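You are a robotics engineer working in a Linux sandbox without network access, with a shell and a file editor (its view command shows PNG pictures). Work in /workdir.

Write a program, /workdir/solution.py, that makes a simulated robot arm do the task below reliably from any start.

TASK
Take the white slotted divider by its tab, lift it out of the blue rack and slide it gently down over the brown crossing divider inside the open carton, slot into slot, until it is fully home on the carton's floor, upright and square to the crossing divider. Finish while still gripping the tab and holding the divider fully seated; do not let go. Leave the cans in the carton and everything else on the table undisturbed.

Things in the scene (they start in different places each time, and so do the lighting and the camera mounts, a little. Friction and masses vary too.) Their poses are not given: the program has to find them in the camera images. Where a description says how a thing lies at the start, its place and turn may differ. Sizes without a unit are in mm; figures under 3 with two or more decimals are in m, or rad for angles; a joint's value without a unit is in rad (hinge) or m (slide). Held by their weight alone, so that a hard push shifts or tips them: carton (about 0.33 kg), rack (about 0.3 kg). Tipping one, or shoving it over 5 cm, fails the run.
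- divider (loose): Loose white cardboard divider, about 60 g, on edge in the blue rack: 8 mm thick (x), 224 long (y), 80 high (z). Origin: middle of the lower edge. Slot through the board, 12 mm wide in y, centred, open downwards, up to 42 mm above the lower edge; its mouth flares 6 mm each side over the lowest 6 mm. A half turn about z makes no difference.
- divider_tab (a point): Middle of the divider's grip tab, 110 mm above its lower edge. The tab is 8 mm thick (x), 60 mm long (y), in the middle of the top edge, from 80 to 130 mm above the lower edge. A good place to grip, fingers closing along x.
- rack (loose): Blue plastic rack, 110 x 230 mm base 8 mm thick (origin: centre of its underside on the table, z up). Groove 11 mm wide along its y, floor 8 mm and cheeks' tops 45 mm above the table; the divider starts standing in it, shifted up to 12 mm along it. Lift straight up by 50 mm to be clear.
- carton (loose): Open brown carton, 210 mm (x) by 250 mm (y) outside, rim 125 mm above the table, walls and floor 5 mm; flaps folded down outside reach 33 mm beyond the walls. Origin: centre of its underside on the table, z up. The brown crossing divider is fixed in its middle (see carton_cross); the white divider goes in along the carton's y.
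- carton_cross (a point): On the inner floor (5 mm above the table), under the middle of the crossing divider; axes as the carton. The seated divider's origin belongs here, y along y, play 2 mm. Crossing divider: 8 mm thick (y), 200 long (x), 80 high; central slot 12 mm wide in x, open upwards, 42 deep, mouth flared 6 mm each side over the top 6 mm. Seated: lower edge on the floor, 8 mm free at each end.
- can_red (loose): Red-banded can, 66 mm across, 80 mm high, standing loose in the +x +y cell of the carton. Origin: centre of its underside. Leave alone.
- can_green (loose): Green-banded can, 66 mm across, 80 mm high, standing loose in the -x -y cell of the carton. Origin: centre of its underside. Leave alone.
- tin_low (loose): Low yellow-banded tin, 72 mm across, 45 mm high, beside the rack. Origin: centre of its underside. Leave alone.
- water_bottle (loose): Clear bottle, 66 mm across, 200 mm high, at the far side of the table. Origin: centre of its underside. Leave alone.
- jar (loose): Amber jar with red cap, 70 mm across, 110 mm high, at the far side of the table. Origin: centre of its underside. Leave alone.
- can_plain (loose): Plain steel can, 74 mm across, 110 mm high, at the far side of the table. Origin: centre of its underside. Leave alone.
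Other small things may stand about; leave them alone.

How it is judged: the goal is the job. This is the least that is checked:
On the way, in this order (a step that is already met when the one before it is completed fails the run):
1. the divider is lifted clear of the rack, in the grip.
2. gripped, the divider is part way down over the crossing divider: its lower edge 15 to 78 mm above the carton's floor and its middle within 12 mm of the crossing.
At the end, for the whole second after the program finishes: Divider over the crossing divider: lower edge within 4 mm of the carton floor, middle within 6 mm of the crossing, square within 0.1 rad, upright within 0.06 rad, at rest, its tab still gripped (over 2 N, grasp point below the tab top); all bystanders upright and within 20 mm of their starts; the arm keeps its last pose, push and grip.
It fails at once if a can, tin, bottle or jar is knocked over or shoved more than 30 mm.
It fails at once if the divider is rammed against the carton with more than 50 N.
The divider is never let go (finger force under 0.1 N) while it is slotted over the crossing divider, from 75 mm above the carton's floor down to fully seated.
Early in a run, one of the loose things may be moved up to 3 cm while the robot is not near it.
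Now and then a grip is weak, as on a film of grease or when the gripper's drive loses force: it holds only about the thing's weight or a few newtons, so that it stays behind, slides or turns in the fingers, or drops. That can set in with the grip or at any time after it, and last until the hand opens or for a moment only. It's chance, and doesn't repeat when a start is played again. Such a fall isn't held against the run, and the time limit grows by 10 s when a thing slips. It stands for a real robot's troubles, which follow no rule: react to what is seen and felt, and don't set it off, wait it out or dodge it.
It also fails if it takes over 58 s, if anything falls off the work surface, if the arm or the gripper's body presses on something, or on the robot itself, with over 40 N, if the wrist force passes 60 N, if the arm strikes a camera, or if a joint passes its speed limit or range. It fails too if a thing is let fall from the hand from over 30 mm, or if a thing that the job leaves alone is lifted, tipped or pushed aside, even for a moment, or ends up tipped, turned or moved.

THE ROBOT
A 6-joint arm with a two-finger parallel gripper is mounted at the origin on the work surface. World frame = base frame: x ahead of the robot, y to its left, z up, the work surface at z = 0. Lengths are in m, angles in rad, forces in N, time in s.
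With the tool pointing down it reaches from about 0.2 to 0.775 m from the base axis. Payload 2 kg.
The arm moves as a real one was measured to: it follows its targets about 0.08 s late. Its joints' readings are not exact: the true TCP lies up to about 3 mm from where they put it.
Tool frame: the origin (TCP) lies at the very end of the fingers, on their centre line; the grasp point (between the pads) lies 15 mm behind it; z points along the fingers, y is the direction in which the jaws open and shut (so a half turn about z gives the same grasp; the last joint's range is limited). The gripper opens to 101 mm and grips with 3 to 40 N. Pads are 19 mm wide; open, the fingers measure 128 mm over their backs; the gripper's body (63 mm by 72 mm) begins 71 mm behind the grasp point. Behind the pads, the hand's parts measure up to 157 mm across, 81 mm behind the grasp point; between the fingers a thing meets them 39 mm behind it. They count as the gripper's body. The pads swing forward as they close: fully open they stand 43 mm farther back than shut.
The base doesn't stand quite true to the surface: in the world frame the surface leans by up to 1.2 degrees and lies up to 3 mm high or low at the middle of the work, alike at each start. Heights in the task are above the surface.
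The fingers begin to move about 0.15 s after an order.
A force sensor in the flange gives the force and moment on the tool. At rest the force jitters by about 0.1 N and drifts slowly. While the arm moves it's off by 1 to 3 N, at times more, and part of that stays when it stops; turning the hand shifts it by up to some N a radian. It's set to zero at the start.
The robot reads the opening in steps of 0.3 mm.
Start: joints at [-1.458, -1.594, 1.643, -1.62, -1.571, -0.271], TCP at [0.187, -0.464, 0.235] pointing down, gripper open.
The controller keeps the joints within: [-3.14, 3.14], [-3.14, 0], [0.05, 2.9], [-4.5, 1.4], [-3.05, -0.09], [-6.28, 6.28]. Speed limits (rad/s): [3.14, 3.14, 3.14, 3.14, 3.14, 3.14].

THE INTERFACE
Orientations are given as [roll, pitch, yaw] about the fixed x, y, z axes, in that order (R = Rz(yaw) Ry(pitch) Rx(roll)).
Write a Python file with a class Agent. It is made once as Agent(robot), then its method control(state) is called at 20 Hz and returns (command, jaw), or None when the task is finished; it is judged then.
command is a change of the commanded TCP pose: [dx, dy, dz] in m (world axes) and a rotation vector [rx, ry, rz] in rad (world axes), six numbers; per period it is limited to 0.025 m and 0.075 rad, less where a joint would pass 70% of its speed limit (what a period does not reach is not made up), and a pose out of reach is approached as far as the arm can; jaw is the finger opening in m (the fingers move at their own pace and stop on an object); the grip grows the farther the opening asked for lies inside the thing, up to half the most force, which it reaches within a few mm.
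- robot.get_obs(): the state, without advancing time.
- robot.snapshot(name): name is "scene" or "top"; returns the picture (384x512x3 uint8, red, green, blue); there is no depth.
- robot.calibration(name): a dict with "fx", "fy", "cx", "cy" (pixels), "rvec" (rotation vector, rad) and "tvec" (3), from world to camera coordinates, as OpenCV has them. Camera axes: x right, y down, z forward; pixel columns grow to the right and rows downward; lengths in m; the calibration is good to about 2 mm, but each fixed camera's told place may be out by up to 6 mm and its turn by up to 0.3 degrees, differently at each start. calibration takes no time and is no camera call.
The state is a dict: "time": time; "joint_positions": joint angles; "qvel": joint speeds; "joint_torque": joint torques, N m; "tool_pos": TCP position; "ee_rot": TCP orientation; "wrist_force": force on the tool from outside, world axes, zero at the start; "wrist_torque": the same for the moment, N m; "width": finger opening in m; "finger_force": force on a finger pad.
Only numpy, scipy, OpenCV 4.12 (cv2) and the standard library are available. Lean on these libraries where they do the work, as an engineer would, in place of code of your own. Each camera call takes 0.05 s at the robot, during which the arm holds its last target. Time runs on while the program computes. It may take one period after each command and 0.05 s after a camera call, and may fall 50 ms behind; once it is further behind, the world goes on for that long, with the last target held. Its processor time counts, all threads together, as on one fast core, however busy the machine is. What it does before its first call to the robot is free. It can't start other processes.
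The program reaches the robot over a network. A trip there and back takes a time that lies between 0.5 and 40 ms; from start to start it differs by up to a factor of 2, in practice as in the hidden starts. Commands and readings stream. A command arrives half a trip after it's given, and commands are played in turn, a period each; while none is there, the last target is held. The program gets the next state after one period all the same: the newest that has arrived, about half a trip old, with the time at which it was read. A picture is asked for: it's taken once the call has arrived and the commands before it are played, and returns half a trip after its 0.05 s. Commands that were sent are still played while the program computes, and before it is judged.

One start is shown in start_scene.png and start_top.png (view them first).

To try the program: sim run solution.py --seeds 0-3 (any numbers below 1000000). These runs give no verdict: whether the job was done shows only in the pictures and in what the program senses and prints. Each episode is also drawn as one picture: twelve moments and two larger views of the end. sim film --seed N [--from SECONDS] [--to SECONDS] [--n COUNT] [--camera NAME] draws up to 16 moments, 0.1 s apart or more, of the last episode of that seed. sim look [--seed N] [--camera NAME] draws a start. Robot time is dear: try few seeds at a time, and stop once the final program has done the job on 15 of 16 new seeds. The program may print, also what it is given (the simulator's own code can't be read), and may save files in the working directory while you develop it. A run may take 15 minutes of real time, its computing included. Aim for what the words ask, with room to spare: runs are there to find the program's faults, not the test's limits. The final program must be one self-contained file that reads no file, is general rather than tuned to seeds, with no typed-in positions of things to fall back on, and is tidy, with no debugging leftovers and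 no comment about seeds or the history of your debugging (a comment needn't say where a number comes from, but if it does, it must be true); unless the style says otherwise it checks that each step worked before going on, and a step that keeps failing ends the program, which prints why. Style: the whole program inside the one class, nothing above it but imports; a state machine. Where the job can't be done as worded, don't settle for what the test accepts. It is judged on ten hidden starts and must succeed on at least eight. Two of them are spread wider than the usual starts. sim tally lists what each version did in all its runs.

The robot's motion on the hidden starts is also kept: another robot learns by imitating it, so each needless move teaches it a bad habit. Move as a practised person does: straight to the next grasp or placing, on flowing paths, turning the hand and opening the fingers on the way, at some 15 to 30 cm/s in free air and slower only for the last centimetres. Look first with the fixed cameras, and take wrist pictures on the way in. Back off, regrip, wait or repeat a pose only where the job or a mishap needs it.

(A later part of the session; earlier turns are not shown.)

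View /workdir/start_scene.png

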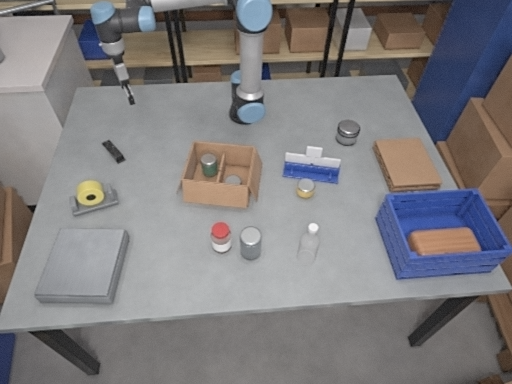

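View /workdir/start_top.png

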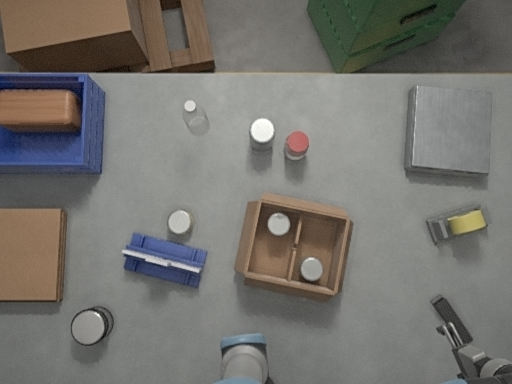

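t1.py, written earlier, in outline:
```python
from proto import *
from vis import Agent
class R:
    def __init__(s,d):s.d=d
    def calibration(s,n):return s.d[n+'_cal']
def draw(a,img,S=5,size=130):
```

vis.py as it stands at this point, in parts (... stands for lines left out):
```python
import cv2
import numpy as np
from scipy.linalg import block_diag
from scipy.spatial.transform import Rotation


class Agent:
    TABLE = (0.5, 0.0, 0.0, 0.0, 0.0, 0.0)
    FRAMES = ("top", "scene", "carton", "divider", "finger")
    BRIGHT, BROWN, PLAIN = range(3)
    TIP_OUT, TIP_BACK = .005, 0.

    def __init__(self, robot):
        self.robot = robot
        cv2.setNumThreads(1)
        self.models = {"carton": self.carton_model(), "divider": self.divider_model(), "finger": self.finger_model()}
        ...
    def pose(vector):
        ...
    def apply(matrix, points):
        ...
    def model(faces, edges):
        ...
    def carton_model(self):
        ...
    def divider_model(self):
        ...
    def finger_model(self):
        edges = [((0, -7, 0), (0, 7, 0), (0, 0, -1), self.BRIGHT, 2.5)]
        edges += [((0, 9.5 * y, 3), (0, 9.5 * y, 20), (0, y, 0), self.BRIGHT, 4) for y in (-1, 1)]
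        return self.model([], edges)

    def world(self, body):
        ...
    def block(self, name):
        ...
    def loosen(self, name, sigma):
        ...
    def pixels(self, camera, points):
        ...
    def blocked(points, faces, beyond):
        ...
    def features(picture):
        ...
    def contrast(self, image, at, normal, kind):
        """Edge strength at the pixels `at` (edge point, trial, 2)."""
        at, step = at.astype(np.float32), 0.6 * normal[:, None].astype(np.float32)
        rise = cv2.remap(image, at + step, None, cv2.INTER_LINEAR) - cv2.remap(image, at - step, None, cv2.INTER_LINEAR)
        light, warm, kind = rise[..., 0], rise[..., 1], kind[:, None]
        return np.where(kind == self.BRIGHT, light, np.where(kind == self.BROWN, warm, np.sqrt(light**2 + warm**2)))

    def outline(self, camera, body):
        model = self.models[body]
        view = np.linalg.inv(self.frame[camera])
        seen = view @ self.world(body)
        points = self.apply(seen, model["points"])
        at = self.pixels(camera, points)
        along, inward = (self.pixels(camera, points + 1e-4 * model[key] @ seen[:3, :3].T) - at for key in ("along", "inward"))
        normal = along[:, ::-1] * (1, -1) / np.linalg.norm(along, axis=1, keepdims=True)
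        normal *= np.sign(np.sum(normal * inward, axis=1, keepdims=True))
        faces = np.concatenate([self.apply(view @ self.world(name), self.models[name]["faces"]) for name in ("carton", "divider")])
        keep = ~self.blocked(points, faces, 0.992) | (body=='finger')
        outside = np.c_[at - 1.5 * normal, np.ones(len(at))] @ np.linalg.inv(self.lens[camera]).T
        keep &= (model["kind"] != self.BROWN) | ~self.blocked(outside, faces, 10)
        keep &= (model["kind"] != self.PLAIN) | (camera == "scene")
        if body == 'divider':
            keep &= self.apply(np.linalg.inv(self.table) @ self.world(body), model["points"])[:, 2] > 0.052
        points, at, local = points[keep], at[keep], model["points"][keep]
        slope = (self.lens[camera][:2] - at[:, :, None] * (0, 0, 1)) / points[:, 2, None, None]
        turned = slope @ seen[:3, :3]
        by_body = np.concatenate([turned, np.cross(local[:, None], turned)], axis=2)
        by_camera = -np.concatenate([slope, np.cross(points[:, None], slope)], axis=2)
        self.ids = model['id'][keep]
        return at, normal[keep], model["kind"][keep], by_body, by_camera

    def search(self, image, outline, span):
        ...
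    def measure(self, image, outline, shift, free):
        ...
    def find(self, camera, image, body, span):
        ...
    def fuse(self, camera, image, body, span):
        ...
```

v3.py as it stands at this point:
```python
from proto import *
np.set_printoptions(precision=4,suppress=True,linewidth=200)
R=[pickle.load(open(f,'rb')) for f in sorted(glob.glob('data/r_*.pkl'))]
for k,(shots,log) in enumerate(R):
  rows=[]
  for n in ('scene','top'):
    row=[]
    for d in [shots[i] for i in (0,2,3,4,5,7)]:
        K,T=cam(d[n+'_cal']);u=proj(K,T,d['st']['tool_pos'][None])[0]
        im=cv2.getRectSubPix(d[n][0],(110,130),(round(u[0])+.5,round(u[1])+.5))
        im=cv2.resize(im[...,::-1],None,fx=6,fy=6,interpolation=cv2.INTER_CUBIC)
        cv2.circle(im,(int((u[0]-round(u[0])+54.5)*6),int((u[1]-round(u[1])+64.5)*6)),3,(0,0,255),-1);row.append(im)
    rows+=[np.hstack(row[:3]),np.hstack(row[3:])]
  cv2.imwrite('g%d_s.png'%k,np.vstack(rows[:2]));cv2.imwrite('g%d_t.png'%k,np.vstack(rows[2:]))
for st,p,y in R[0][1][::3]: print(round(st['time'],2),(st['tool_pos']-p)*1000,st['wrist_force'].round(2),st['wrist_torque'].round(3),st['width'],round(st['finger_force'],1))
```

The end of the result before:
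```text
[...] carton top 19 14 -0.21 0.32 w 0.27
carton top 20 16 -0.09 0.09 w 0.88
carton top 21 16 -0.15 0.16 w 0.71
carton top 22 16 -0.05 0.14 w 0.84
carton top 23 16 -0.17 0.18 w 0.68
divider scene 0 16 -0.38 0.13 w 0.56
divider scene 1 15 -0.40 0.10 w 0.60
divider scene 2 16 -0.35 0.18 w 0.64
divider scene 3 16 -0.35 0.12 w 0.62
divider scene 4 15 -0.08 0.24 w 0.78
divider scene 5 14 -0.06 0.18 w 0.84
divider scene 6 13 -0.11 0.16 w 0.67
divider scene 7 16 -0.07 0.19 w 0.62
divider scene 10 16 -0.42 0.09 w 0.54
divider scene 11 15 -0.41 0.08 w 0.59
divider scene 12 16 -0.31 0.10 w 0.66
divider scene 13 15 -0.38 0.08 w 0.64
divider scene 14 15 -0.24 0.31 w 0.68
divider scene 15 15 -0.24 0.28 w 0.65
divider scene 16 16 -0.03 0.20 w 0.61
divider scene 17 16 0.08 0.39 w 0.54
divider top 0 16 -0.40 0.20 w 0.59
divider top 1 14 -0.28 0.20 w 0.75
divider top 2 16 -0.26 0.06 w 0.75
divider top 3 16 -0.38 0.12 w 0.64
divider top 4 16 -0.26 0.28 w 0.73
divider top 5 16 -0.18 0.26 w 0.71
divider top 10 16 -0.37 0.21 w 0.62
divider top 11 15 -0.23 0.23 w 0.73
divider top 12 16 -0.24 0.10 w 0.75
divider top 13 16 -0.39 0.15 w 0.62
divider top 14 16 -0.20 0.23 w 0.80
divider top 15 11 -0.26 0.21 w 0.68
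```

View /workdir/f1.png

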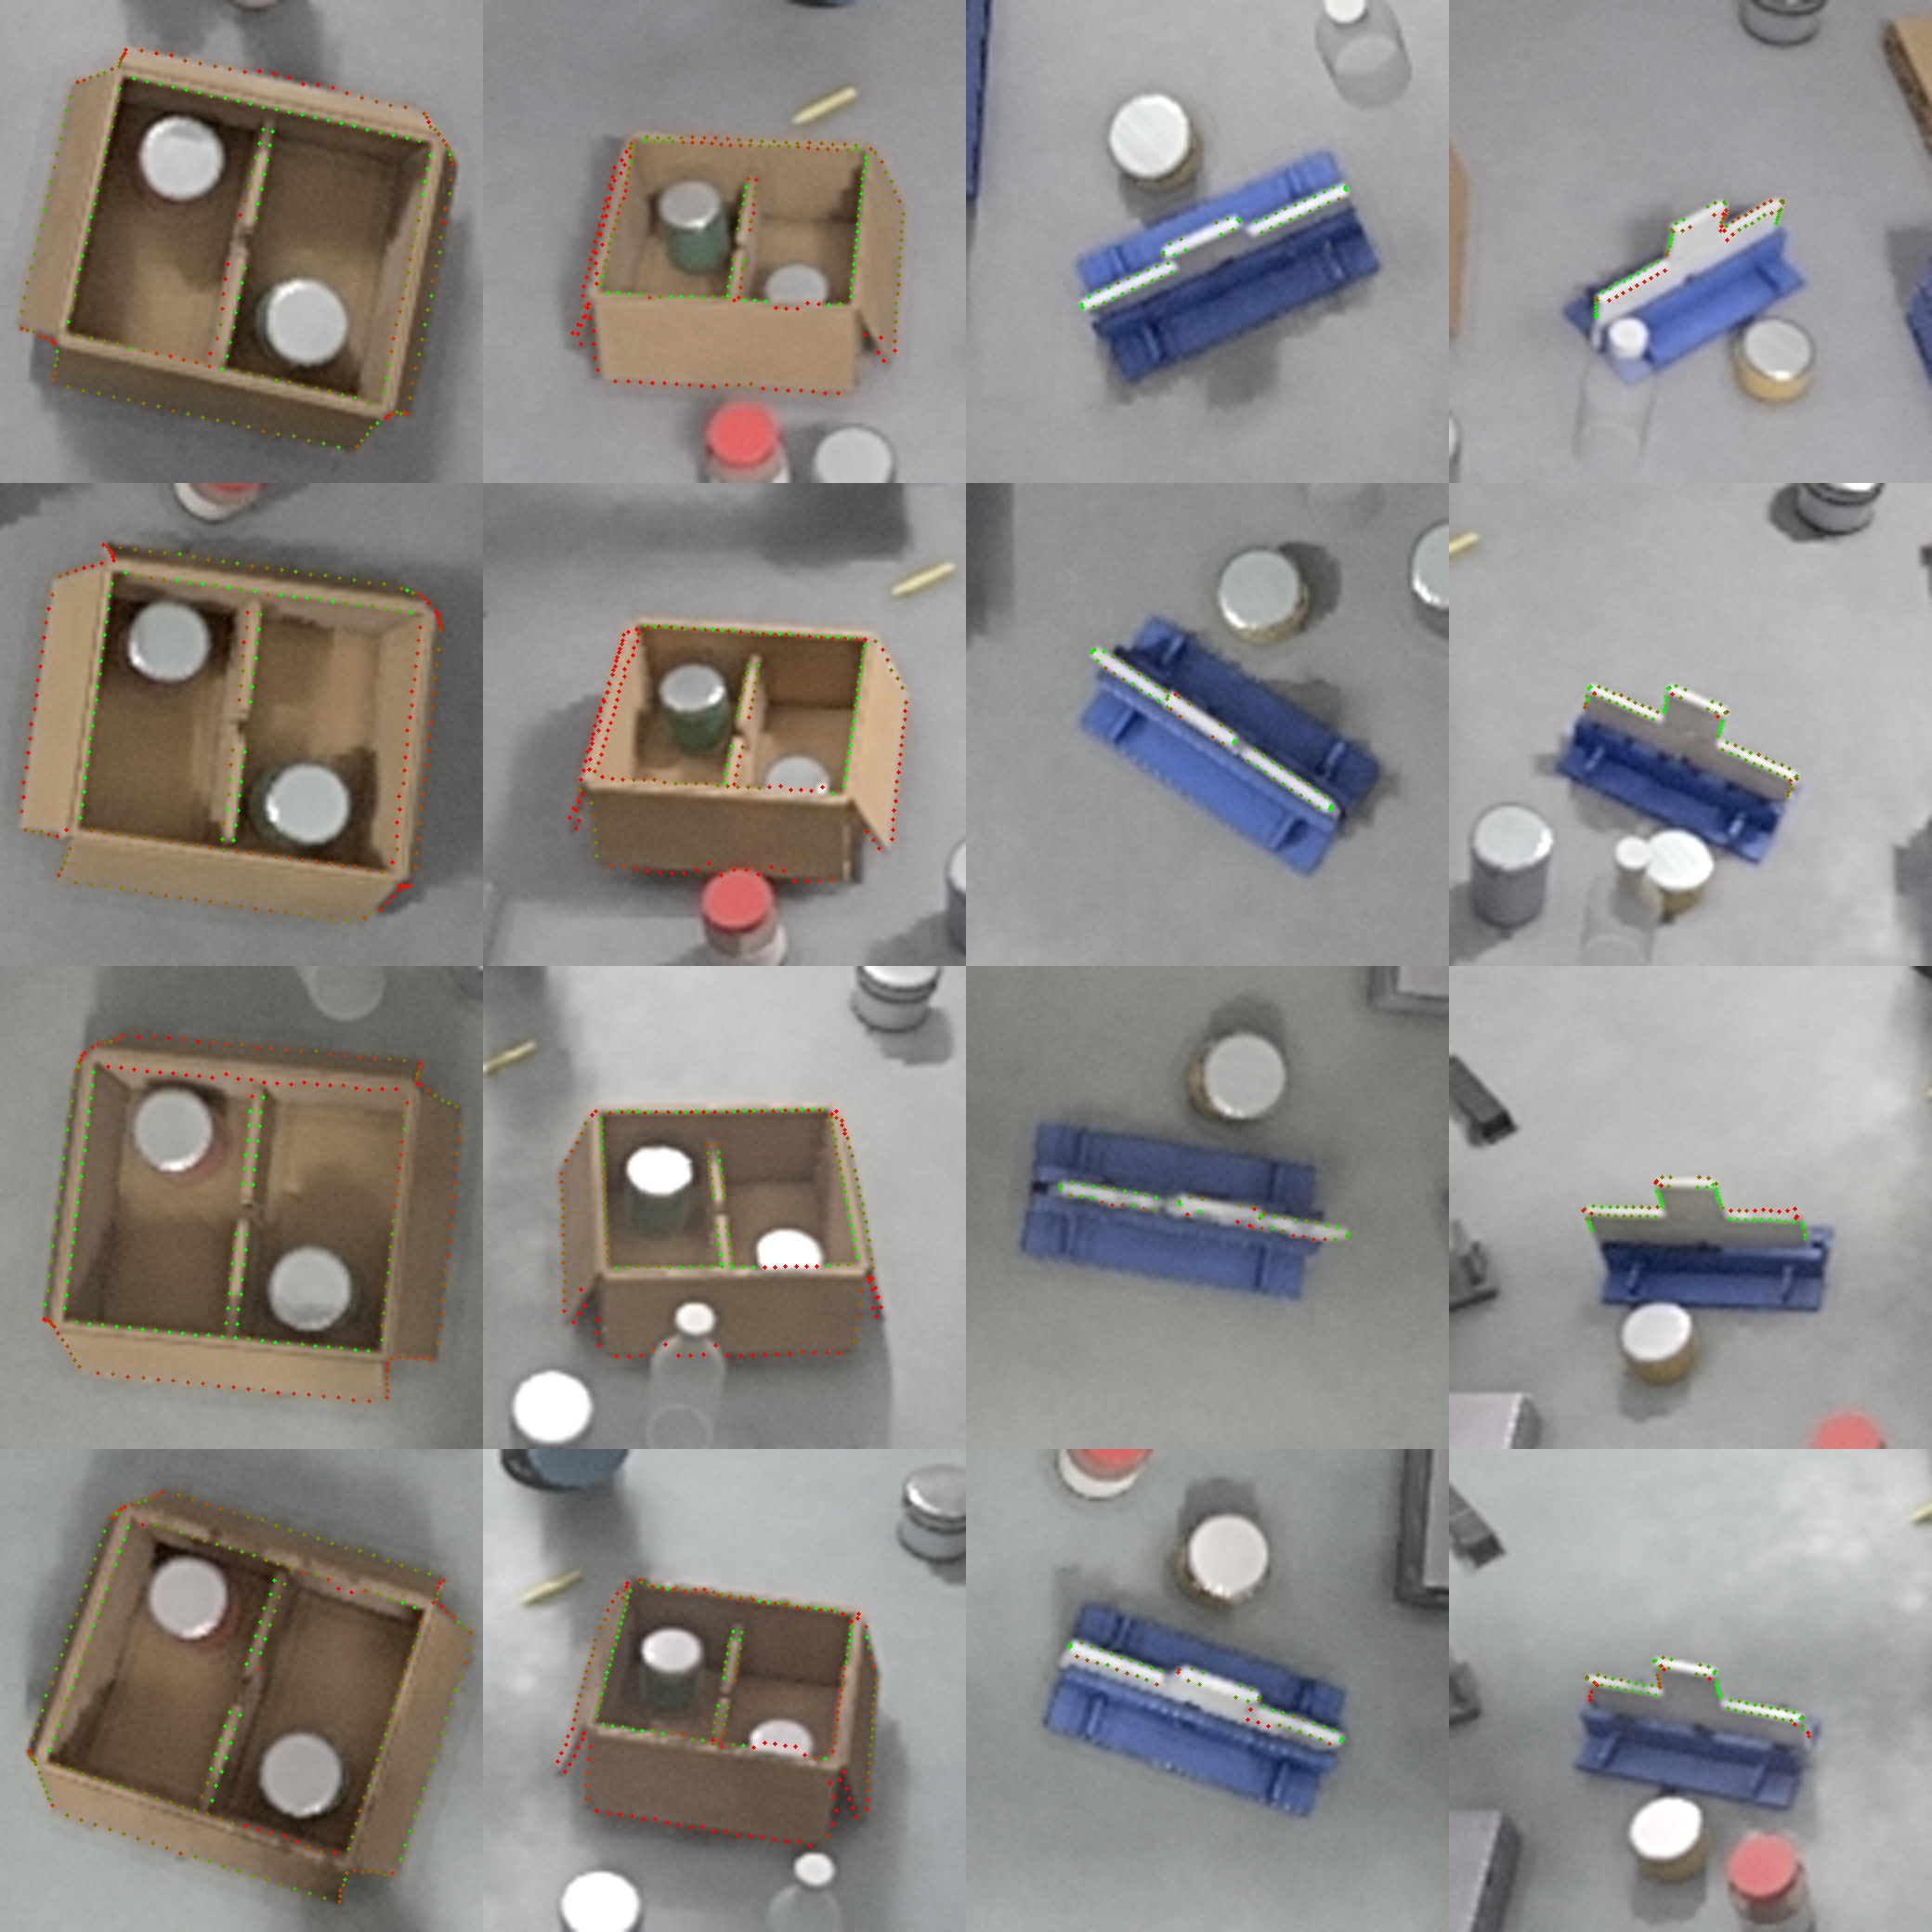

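```bash
cd /workdir; python3 - <<'E'
s=open('vis.py').read()
s=s.replace("BRIGHT, BROWN, PLAIN = range(3)","BRIGHT, BROWN, PLAIN, DARK = range(4)")
s=s.replace("""        return np.where(kind == self.BRIGHT, light, np.where(kind == self.BROWN, warm, np.sqrt(light**2 + warm**2)))""",
"""        plain = np.sqrt(light**2 + 4 * warm**2)
        return np.select([kind == self.BRIGHT, kind == self.DARK, kind == self.BROWN], [light, -light, plain * np.clip(warm / 4, 0, 1)], plain)""")
s=s.replace("(0, 0, -1), self.BRIGHT, 2.5","(0, 0, 1), self.DARK, 2.5").replace("(0, y, 0), self.BRIGHT, 4","(0, -y, 0), self.DARK, 4")
s=s.replace("        self.ids = model","        at = at - 0.3 * normal[keep] * (model['kind'][keep] == self.BRIGHT)[:, None]\n        self.ids = model")
open('vis.py','w').write(s)
E
python3 t1.py; cat > t2.py <<'E'
from t1 import *
O=[]
for d in D:
    a=init(d);F={n:a.features(d[n][0]) for n in ('top','scene')}
    for b in ('carton','divider'):
        s,g,w=a.find('top',F['top'],b,(.024,.024,0,0,0,.1));a.frame[b]=a.frame[b]@pose(s)
        a.loosen(b,(.02,.02,.02,.05,.05,.1))
    for n in ('top','scene'):
        for b in ('carton','divider'): a.fuse(n,F[n],b,(.02,.02,0,0,0,.01))
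    O.append([np.r_[a.world(b)[:3,3],a.world(b)[:2,2]]*1000 for b in ('carton','divider')]);print(*O[-1])
O=np.array(O);print(O.mean(0),O.std(0)/4)
E
python3 t2.py
```

```text
[ 387.2 -306.2   62.9  496. ] [ 2.   3.4 -2.4] [493.8] [ 473.3  167.1 -200.1  906.4] [ 2.6  2.8 -1.7] [821.8] 0.05
[ 487.1  298.  -340.8  527.5] [-17.1   3.4  -2.3] [496.] [ 485.1 -149.2   44.7  873.8] [-17.8  -0.4  -2.3] [770.5] 0.04
[ 555.6 -213.7  314.5  675.9] [ 9.1 -8.1 -6.7] [572.8] [ 578.6  304.4 -275.5  623.3] [ 9.  -7.9 -2.9] [784.4] 0.04
[ 480.9  206.  -285.3  642.5] [ -5.6   4.3 -13.8] [481.8] [ 512.1 -199.  -312.1  874.6] [-6.4  7.   3.1] [651.] 0.04
[ 510.7 -133.5 -188.4  756.9] [-5.   5.  -7.5] [538.8] [599.9 239.2 453.7 948.4] [ -1.8   5.3 -24.5] [606.5] 0.04
[ 525.  -226.1 -156.   607.1] [-0.6 -4.8  6.7] [433.3] [ 598.3  196.8 -596.9  867.2] [-2.7 -4.1  0.3] [834.1] 0.04
[561.5 167.9 -84.2 629.1] [ 4.8  1.7 -6.7] [602.9] [ 488.9 -313.2 -153.4  750.9] [ 2.3 -0.4  5.5] [727.8] 0.04
[ 498.6  141.5 -299.5  746.2] [-5.7  1.2  9.6] [523.5] [ 568.  -289.1 -326.5  720.1] [-3.6 -2.6  1.8] [794.1] 0.04
[ 526.7  181.7 -247.2  664.6] [ 4.1  5.7 -1.8] [527.] [ 564.2 -264.7  -56.8  751.9] [3.1 3.1 0.2] [753.4] 0.04
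[451.  257.4 202.4 562.8] [10.9 -1.9 -8.1] [509.2] [ 581.2 -115.8 -193.5  833.9] [ 7.2  0.6 -5.3] [809.4] 0.04
[ 442.8 -286.2  192.6  561.4] [ -8.4   3.1 -10.3] [496.1] [525.5 283.8 226.3 857.3] [-11.3   3.6   3. ] [815.5] 0.04
[ 511.2  169.  -325.2  636.4] [ 1.3 -3.7  0.1] [575.] [ 394.1 -155.7 -359.   920.4] [-2.4 -5.8 -6.8] [584.1] 0.04
[ 549.6 -211.9 -225.   684.2] [ 7.3 -3.7 -2.7] [540.6] [ 516.4  197.4 -219.7  852.9] [ 8.3 -4.6 -3.5] [733.2] 0.04
[ 520.6 -168.7 -167.8  637.7] [-5.1 -2.   0.7] [406.] [ 521.3  300.3 -279.5  682.7] [-4.1 -3.1 -6.5] [770.4] 0.04
[ 464.2 -219.8  259.8  553. ] [ 2.3 -0.3 -2.9] [521.3] [592.5 140.  378.9 929.7] [ 1.9 -1.7 -8.2] [788.2] 0.04
[ 502.1  176.5 -319.1  639.9] [ 4.1 -0.7  3.7] [492.6] [ 591.4 -143.1  -27.9  916.5] [ 1.1 -0.2 -7.5] [903.5] 0.04
carton scene 0 16 -0.22 0.14 w 0.48
carton scene 2 16 -0.72 0.28 w 0.15
carton scene 3 15 -0.14 0.39 w 0.46
carton scene 4 12 -0.09 0.36 w 0.46
carton scene 5 16 0.29 0.16 w 0.62
carton scene 6 16 0.66 0.44 w 0.37
carton scene 8 4 -0.02 0.09 w 0.95
carton scene 9 5 0.07 0.25 w 0.72
carton scene 10 16 -0.04 0.10 w 0.76
carton scene 11 2 0.14 0.24 w 0.58
carton scene 12 15 -0.17 0.21 w 0.69
carton scene 13 6 -0.52 0.33 w 0.32
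carton scene 14 15 -0.11 0.15 w 0.57
carton scene 15 16 -0.22 0.20 w 0.54
carton scene 16 4 -0.30 1.01 w 0.11
carton scene 17 15 -0.25 0.27 w 0.59
carton scene 18 15 -0.22 0.23 w 0.47
carton scene 19 1 -0.18 0.00 w 0.72
carton scene 20 16 -0.09 0.11 w 0.85
carton scene 21 16 -0.09 0.17 w 0.79
carton scene 22 16 0.02 0.14 w 0.72
carton scene 23 15 -0.03 0.15 w 0.67
carton top 0 16 -0.07 0.26 w 0.61
carton top 2 16 -0.08 0.20 w 0.78
carton top 3 16 -0.12 0.25 w 0.56
carton top 4 16 0.10 0.42 w 0.47
carton top 5 16 -0.18 0.19 w 0.68
carton top 7 16 -0.36 0.14 w 0.60
carton top 8 16 0.07 0.25 w 0.66
carton top 9 16 -0.24 0.32 w 0.55
carton top 10 16 0.14 0.12 w 0.78
carton top 12 15 -0.21 0.43 w 0.53
carton top 13 16 -0.17 0.22 w 0.58
carton top 14 16 -0.04 0.18 w 0.63
carton top 15 16 0.07 0.16 w 0.62
carton top 16 1 -1.43 0.00 w 0.05
carton top 17 16 -0.31 0.41 w 0.49
carton top 18 15 -0.15 0.40 w 0.49
carton top 19 16 -0.25 0.23 w 0.55
carton top 20 16 0.17 0.13 w 0.81
carton top 21 15 0.14 0.15 w 0.72
carton top 22 16 0.19 0.10 w 0.76
carton top 23 16 0.08 0.20 w 0.64
divider scene 0 16 -0.07 0.06 w 0.82
divider scene 1 16 -0.08 0.08 w 0.88
divider scene 2 16 -0.08 0.09 w 0.89
divider scene 3 16 -0.09 0.07 w 0.89
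divider scene 4 15 0.19 0.27 w 0.69
divider scene 5 14 0.21 0.15 w 0.78
divider scene 6 13 -0.15 0.19 w 0.63
divider scene 7 16 -0.11 0.21 w 0.59
divider scene 10 16 -0.10 0.08 w 0.84
divider scene 11 15 -0.10 0.06 w 0.94
divider scene 12 16 -0.06 0.06 w 0.90
divider scene 13 16 -0.13 0.09 w 0.89
divider scene 14 15 0.08 0.27 w 0.78
divider scene 15 15 -0.02 0.23 w 0.81
divider scene 16 16 -0.03 0.24 w 0.64
divider scene 17 15 0.03 0.34 w 0.55
divider top 0 16 -0.07 0.14 w 0.83
divider top 1 14 0.03 0.21 w 0.84
divider top 2 16 -0.02 0.11 w 0.91
divider top 3 16 -0.13 0.18 w 0.87
divider top 4 16 0.01 0.24 w 0.81
divider top 5 16 0.09 0.29 w 0.75
divider top 10 16 -0.05 0.16 w 0.83
divider top 11 14 0.09 0.24 w 0.75
divider top 12 16 0.00 0.13 w 0.90
divider top 13 16 -0.14 0.20 w 0.85
divider top 14 16 0.11 0.26 w 0.79
divider top 15 13 -0.08 0.28 w 0.73
[ 390.7 -303.4    5.8    1.7    2.6] [475.6 167.4  12.4   4.9   7.8]
[483.2 296.4   3.8  -1.3   8.9] [ 480.3 -150.    12.5    3.7    5. ]
[ 560.2 -217.7    2.8    3.4    2. ] [582.8 300.   10.8  13.3   1.6]
[478.4 205.8   4.9   3.9   9.1] [ 509.1 -195.1   13.7    4.    -1.5]
[ 511.4 -132.1    3.8   -1.4   -3.6] [601.2 238.5  11.4   1.5   8.9]
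[ 526.3 -226.8    4.4   12.    -0.5] [598.7 194.3  12.7   5.3   8.1]
[566.2 166.3   5.2   7.3   9.9] [ 493.1 -312.6   13.3    5.    -6.6]
[497.8 142.1   1.2   7.9   3. ] [ 567.8 -290.1    7.     4.6   -1.9]
[530.7 182.5   2.9   3.4   9.6] [ 567.2 -263.4   11.     8.4   -2.2]
[456.9 254.7   6.1   8.4   6.5] [ 585.3 -115.2   16.5   11.4   -0.8]
[ 440.9 -283.7    5.6    0.4    1.5] [522.7 282.   17.3   9.1   8.3]
[513.4 166.5   3.8   6.7   8. ] [ 396.7 -158.1   15.     3.2    6.6]
[ 553.3 -213.2    2.4    2.5  -10. ] [520.8 194.5  11.2  -1.1  -3.1]
[ 521.4 -167.9    7.1    4.7   -3.4] [520.9 296.9  13.2   6.6  13.1]
[ 466.3 -219.2    5.     2.   -11. ] [594.4 137.2  15.5   6.2   0.6]
[504.7 174.4   4.6   5.2  10.3] [ 592.6 -142.9   15.6   10.2    1.2]
[[500.1 -11.    4.3   4.2   2.7]
 [538.1  11.5  13.1   6.    2.8]] [[11.3 53.9  0.4  0.9  1.7]
 [14.1 56.1  0.6  0.9  1.3]]
```

```bash
cd /workdir; cat > touch.py <<'E'
exec(open('/workdir/rec.py').read())
Base=Agent
class Agent(Base):
    def run(s):
        s.p=s.st['tool_pos'].copy();s.y=s.st['ee_rot'][2]
        d=s.shot('start');c,r=coarse(d);y=-np.pi/2
        G=[np.array((x,yy)) for x in (.34,.42,.5,.58,.62) for yy in np.arange(-.36,.37,.04)]
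        G=[g for g in G if np.hypot(*(g-c[1:3]))>.23 and np.hypot(*(g-r[1:3]))>.16 and np.hypot(*(g-r[1:3]-(.11,0)))>.1]
        pts=[min(G,key=lambda g:np.hypot(*(g-t))) for t in ((.34,-.36),(.62,-.36),(.62,.36),(.34,.36))]
        for k,g in enumerate(pts):
            yield from s.go((*g,.2),y,2,0)
            if k==1:
                for w in (.036,.008,0):
                    yield from s.go(s.p,y,.5,w);s.shot('w')
                for i in range(16):
                    s.p[2]-=.005
                    yield np.array([0,0,-.005,0,0,0]),0
                    if i in (5,12):
                        b=s.r.get_obs();im=s.r.snapshot('scene');s.shots.append({'tag':'mv','scene':[im],'before':b,'st':s.r.get_obs()})
            yield from s.go((*g,.012),y,1.2,0)
            f0=s.st['wrist_force'][2];tr=[]
            while s.st['wrist_force'][2]-f0<5 and s.p[2]>-.012:
                s.p[2]-=.0002;tr.append((s.st['tool_pos'][2]*1000,s.st['wrist_force'][2]-f0))
                yield np.array([0,0,-.0002,0,0,0]),0
            print(g.round(3),np.round(tr[-5:],2).tolist(),round(s.st['tool_pos'][2]*1000,2),s.st['wrist_force'][2]-f0)
            yield from s.go((*g,.2),y,1.2,0)
        pickle.dump((s.shots,s.log),open('/workdir/data/t_%d.pkl'%os.getpid(),'wb'))
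E
sim run touch.py --seeds 12-14
```

```text
seed 12: ran (35.29 s, 0.12 s of it while the program computed)
  peaks (forces smoothed over 0.04 s; joint_speed as a share of its limit): {'wrist_N': 9.6, 'joint_speed': 0.36}
  printed:
    [ 0.34 -0.36] [[5.7, 0.23], [5.5, 0.56], [5.3, 0.4], [5.1, 0.72], [4.89, 0.75]] 4.79 8.114906315405225
    [ 0.34 -0.36] [[5.7, 0.24], [5.5, 0.32], [5.3, 0.05], [5.1, 0.16], [4.9, 0.79]] 4.8 7.611421411472329
    [0.62 0.36] [[2.7, -0.04], [2.51, -0.02], [2.3, 0.29], [2.11, 0.38], [2.02, 4.83]] 1.98 6.8625981855419695
    [0.34 0.36] [[3.3, 0.73], [3.1, 0.48], [2.9, 0.09], [2.7, 0.17], [2.5, 1.03]] 2.43 8.912457725151192
seed 13: ran (35.23 s, 0.12 s of it while the program computed)
  peaks (forces smoothed over 0.04 s; joint_speed as a share of its limit): {'wrist_N': 8.1, 'joint_speed': 0.3}
  printed:
    [ 0.34 -0.36] [[5.7, 0.19], [5.5, 0.32], [5.31, 0.43], [5.1, 0.47], [4.9, 0.87]] 4.79 7.820514474079969
    [ 0.34 -0.36] [[5.7, 0.37], [5.5, 0.55], [5.3, 0.96], [5.1, 0.51], [4.9, 1.2]] 4.8 8.004622276817626
    [0.62 0.16] [[2.9, -0.52], [2.7, -0.54], [2.49, -0.38], [2.3, -0.56], [2.22, 4.19]] 2.18 6.4611774373518385
    [0.34 0.36] [[3.3, 0.38], [3.1, 0.33], [2.9, 0.36], [2.7, 0.08], [2.5, 0.56]] 2.41 7.708476971293232
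seed 14: ran (36.33 s, 0.12 s of it while the program computed)
  peaks (forces smoothed over 0.04 s; joint_speed as a share of its limit): {'wrist_N': 11.78, 'joint_speed': 0.39}
  printed:
    [ 0.34 -0.  ] [[3.7, -0.61], [3.5, -0.19], [3.3, -0.37], [3.1, -0.08], [2.9, -0.26]] 2.79 10.375710892042555
    [ 0.62 -0.04] [[3.5, -0.07], [3.3, -0.08], [3.1, -0.13], [2.9, 0.14], [2.78, 3.67]] 2.75 6.577134498989955
    [0.62 0.36] [[2.7, -0.59], [2.5, -0.76], [2.3, -0.61], [2.11, -0.35], [1.99, 2.91]] 1.96 5.022277405691569
    [0.34 0.36] [[3.3, -0.62], [3.1, -0.83], [2.9, -0.89], [2.7, -0.89], [2.5, -0.26]] 2.41 6.940686803099972
seed 12 drawn, picture: /workdir/pics/film_22_12.png
seed 13 drawn, picture: /workdir/pics/film_22_13.png
seed 14 drawn, picture: /workdir/pics/film_22_14.png
3 run
```

```bash
cd /workdir; sed -i 's/TABLE = .*/TABLE = (0.5, 0.0, 0.003, -0.003, 0.002, 0.0)/' vis.py; cat > t3.py <<'E'
from t1 import *
def hand(a,st):
    T=np.eye(4);T[:3,:3]=Rot.from_euler('xyz',st['ee_rot']).as_matrix()@Rot.from_euler('XZ',[np.pi,np.pi/2]).as_matrix();T[:3,3]=st['tool_pos'];a.tool=T;a.width=st['width']
def first(d):
    a=init(d);F={n:a.features(d[n][0]) for n in ('top','scene')}
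    for b in ('carton','divider'):
        s,g,w=a.find('top',F['top'],b,(.024,.024,0,0,0,.1));a.frame[b]=a.frame[b]@pose(s)
        a.loosen(b,(.02,.02,.0005,.001,.001,.1))
    for n in ('top','scene'):
        for b in ('carton','divider'): a.fuse(n,F[n],b,(.02,.02,0,0,0,.01))
    return a
ims=[]
for f in sorted(glob.glob('data/r_*.pkl')):
    shots,log=pickle.load(open(f,'rb'));a=first(shots[0]);row=[]
    for d in shots[1:]:
        hand(a,d['st']);F=a.features(d['scene'][0])
        s,g,w=a.find('scene',F,'finger',(0,.016,.016,0,0,0));row.append(draw(a,d['scene'][0],8,30))
        o=''
        if d['tag']=='closed':
            G=np.linalg.inv(a.tool)@a.world('divider');print('grip',G[:3,3]*1000);a.parent['divider']='tool';a.frame['divider']=pose([0,*G[1:3,3],0,0,0])
        if a.parent['divider']=='tool':
            s2,g,w2=a.find('scene',F,'divider',(0,.016,.016,.05,0,0));o=(s2[1:4]*1000,round(w2.mean(),2),(s-s2)[1:3]*1000)
        print(d['tag'],s[1:3]*1000,round(w.mean(),2),*o)
    ims.append(np.hstack(row))
cv2.imwrite('z.png',np.vstack(ims))
for f in sorted(glob.glob('data/t_*.pkl')):
    shots,log=pickle.load(open(f,'rb'));a=first(shots[0])
    for d in shots[1:]:
        hand(a,d['st']);F=a.features(d['scene'][0])
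        s,g,w=a.find('scene',F,'finger',(0,.016,.02,0,0,0))
        print(d['tag'],round(a.width,4),s[1:3]*1000,round(w.mean(),2),*([d['before']['time'],d['st']['time'],(d['before']['tool_pos']-d['st']['tool_pos'])*1000] if 'before' in d else []))
E
python3 t3.py
```

View /workdir/z.png

```text
pre [ 1.5 -4.4] 0.93
pre2 [ 1.7 -1.7] 0.87
down [ 0.8 -2.2] 0.9
grip [ -3.9   6.9 -86.8]
closed [ 2.1 -7. ] 0.97 [-0.  -0.4  6.7] 0.58 [ 2.1 -6.6]
lift [ 1.7 -5.8] 0.86 [-1.1 -0.6  4.6] 0.63 [ 2.8 -5.2]
lift2 [ 1.2 -5.9] 0.96 [-1.2 -0.4  2.9] 0.75 [ 2.4 -5.5]
over [ 3.4 -3.8] 0.98 [ 0.3  1.9 -3.8] 0.68 [ 3.  -5.7]
over2 [ 4.  -3.3] 0.94 [ 0.6  1.9 -3.9] 0.65 [ 3.5 -5.3]
pre [ 1.7 -5.8] 0.97
pre2 [ 1.5 -5.7] 0.92
down [ 1.  -5.4] 0.92
grip [ -2.4   8.2 -86.7]
closed [  1.5 -10.5] 0.83 [ 2.8 -3.7 10.2] 0.57 [-1.4 -6.8]
lift [ 1.1 -9.8] 0.87 [-5.5 -3.8 11.4] 0.48 [ 6.6 -5.9]
lift2 [ 0.9 -9.4] 0.89 [-5.5 -4.  10.3] 0.56 [ 6.4 -5.5]
over [ 3.7 -6. ] 0.87 [-1.1 -2.1  5.2] 0.56 [ 4.9 -3.9]
over2 [ 4.2 -5.8] 0.9 [-2.1 -2.2 -0.8] 0.52 [ 6.3 -3.6]
pre [6.  1.1] 0.88
pre2 [6.  2.7] 0.85
down [ 5.8 -0.1] 0.97
grip [  9.4   2.  -88.2]
closed [ 5.7 -4. ] 0.96 [ 0.5  1.9 -1.4] 0.75 [ 5.2 -5.9]
lift [ 5.5 -4.3] 0.97 [-0.1  1.2 -2.2] 0.66 [ 5.6 -5.4]
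lift2 [ 5.6 -4.8] 0.94 [ 0.1  0.6 -1.9] 0.83 [ 5.5 -5.4]
over [  5.7 -10. ] 0.96 [-0.4 -5.  -6.4] 0.64 [ 6.1 -5. ]
over2 [ 5.5 -9.5] 0.9 [-0.2 -4.9 -1.9] 0.69 [ 5.7 -4.7]
w 0.0361 [ 1.7 -4.1] 0.93
w 0.008 [ 1.6 -7.5] 0.97
w -0.0 [ 1.5 -9.2] 0.97
mv -0.0 [ 1.5 -4.4] 0.93 12.7333 12.7833 [ 0.1 -0.1  4.7]
mv -0.0 [ 1.2 -3.8] 0.97 13.1333 13.1833 [ 0.1 -0.1  4.6]
w 0.0361 [ 3.7 -0.2] 0.82
w 0.008 [ 4.3 -5.3] 0.88
w -0.0 [ 4.2 -5.2] 0.96
mv -0.0 [ 3.2 -0.6] 0.91 13.2333 13.2833 [ 0.1 -0.   4.7]
mv -0.0 [4.6 0.5] 0.94 13.6333 13.6833 [ 0.1 -0.   4.7]
w 0.0361 [-0.4 -3.2] 0.99
w 0.008 [ 0.1 -8. ] 0.95
w -0.0 [ 0.2 -8.2] 0.91
mv -0.0 [-0.1 -2.6] 0.95 12.7417 12.7917 [ 0.1 -0.1  4.7]
mv -0.0 [-0.4 -4. ] 0.96 13.1417 13.1917 [ 0.1 -0.1  4.6]
```

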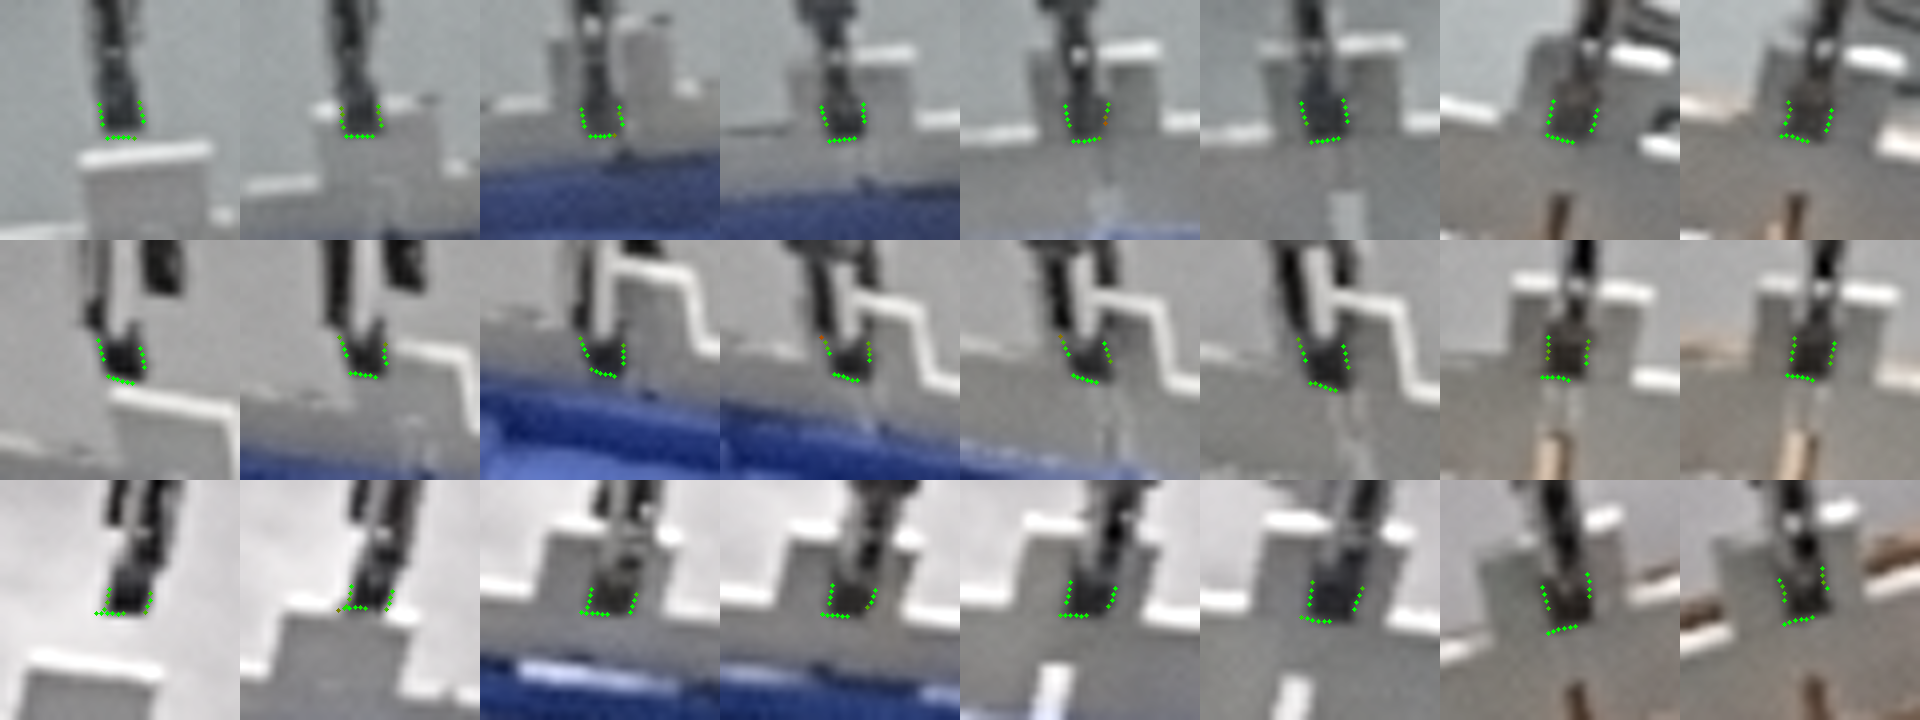

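```bash
cd /workdir; cat > t4.py <<'E'
exec(open('t3.py').read().split('ims=[]')[0])
ims=[]
for f in sorted(glob.glob('data/r_*.pkl')):
    shots,log=pickle.load(open(f,'rb'));a=first(shots[0]);row=[]
    for d in shots[1:]:
        hand(a,d['st']);F=a.features(d['scene'][0])
        if d['tag']=='closed':
            G=np.linalg.inv(a.tool)@a.world('divider');a.parent['divider']='tool';a.frame['divider']=pose([0,*G[1:3,3],0,0,0])
        if d['tag'] in('closed','lift','over2'):
            s2,g,w2=a.find('scene',F,'divider',(0,.016,.016,.05,0,0));row.append(draw(a,d['scene'][0],8,80))
    ims.append(np.hstack(row))
cv2.imwrite('z.png',np.vstack(ims))
E
python3 t4.py
```

View /workdir/z.png

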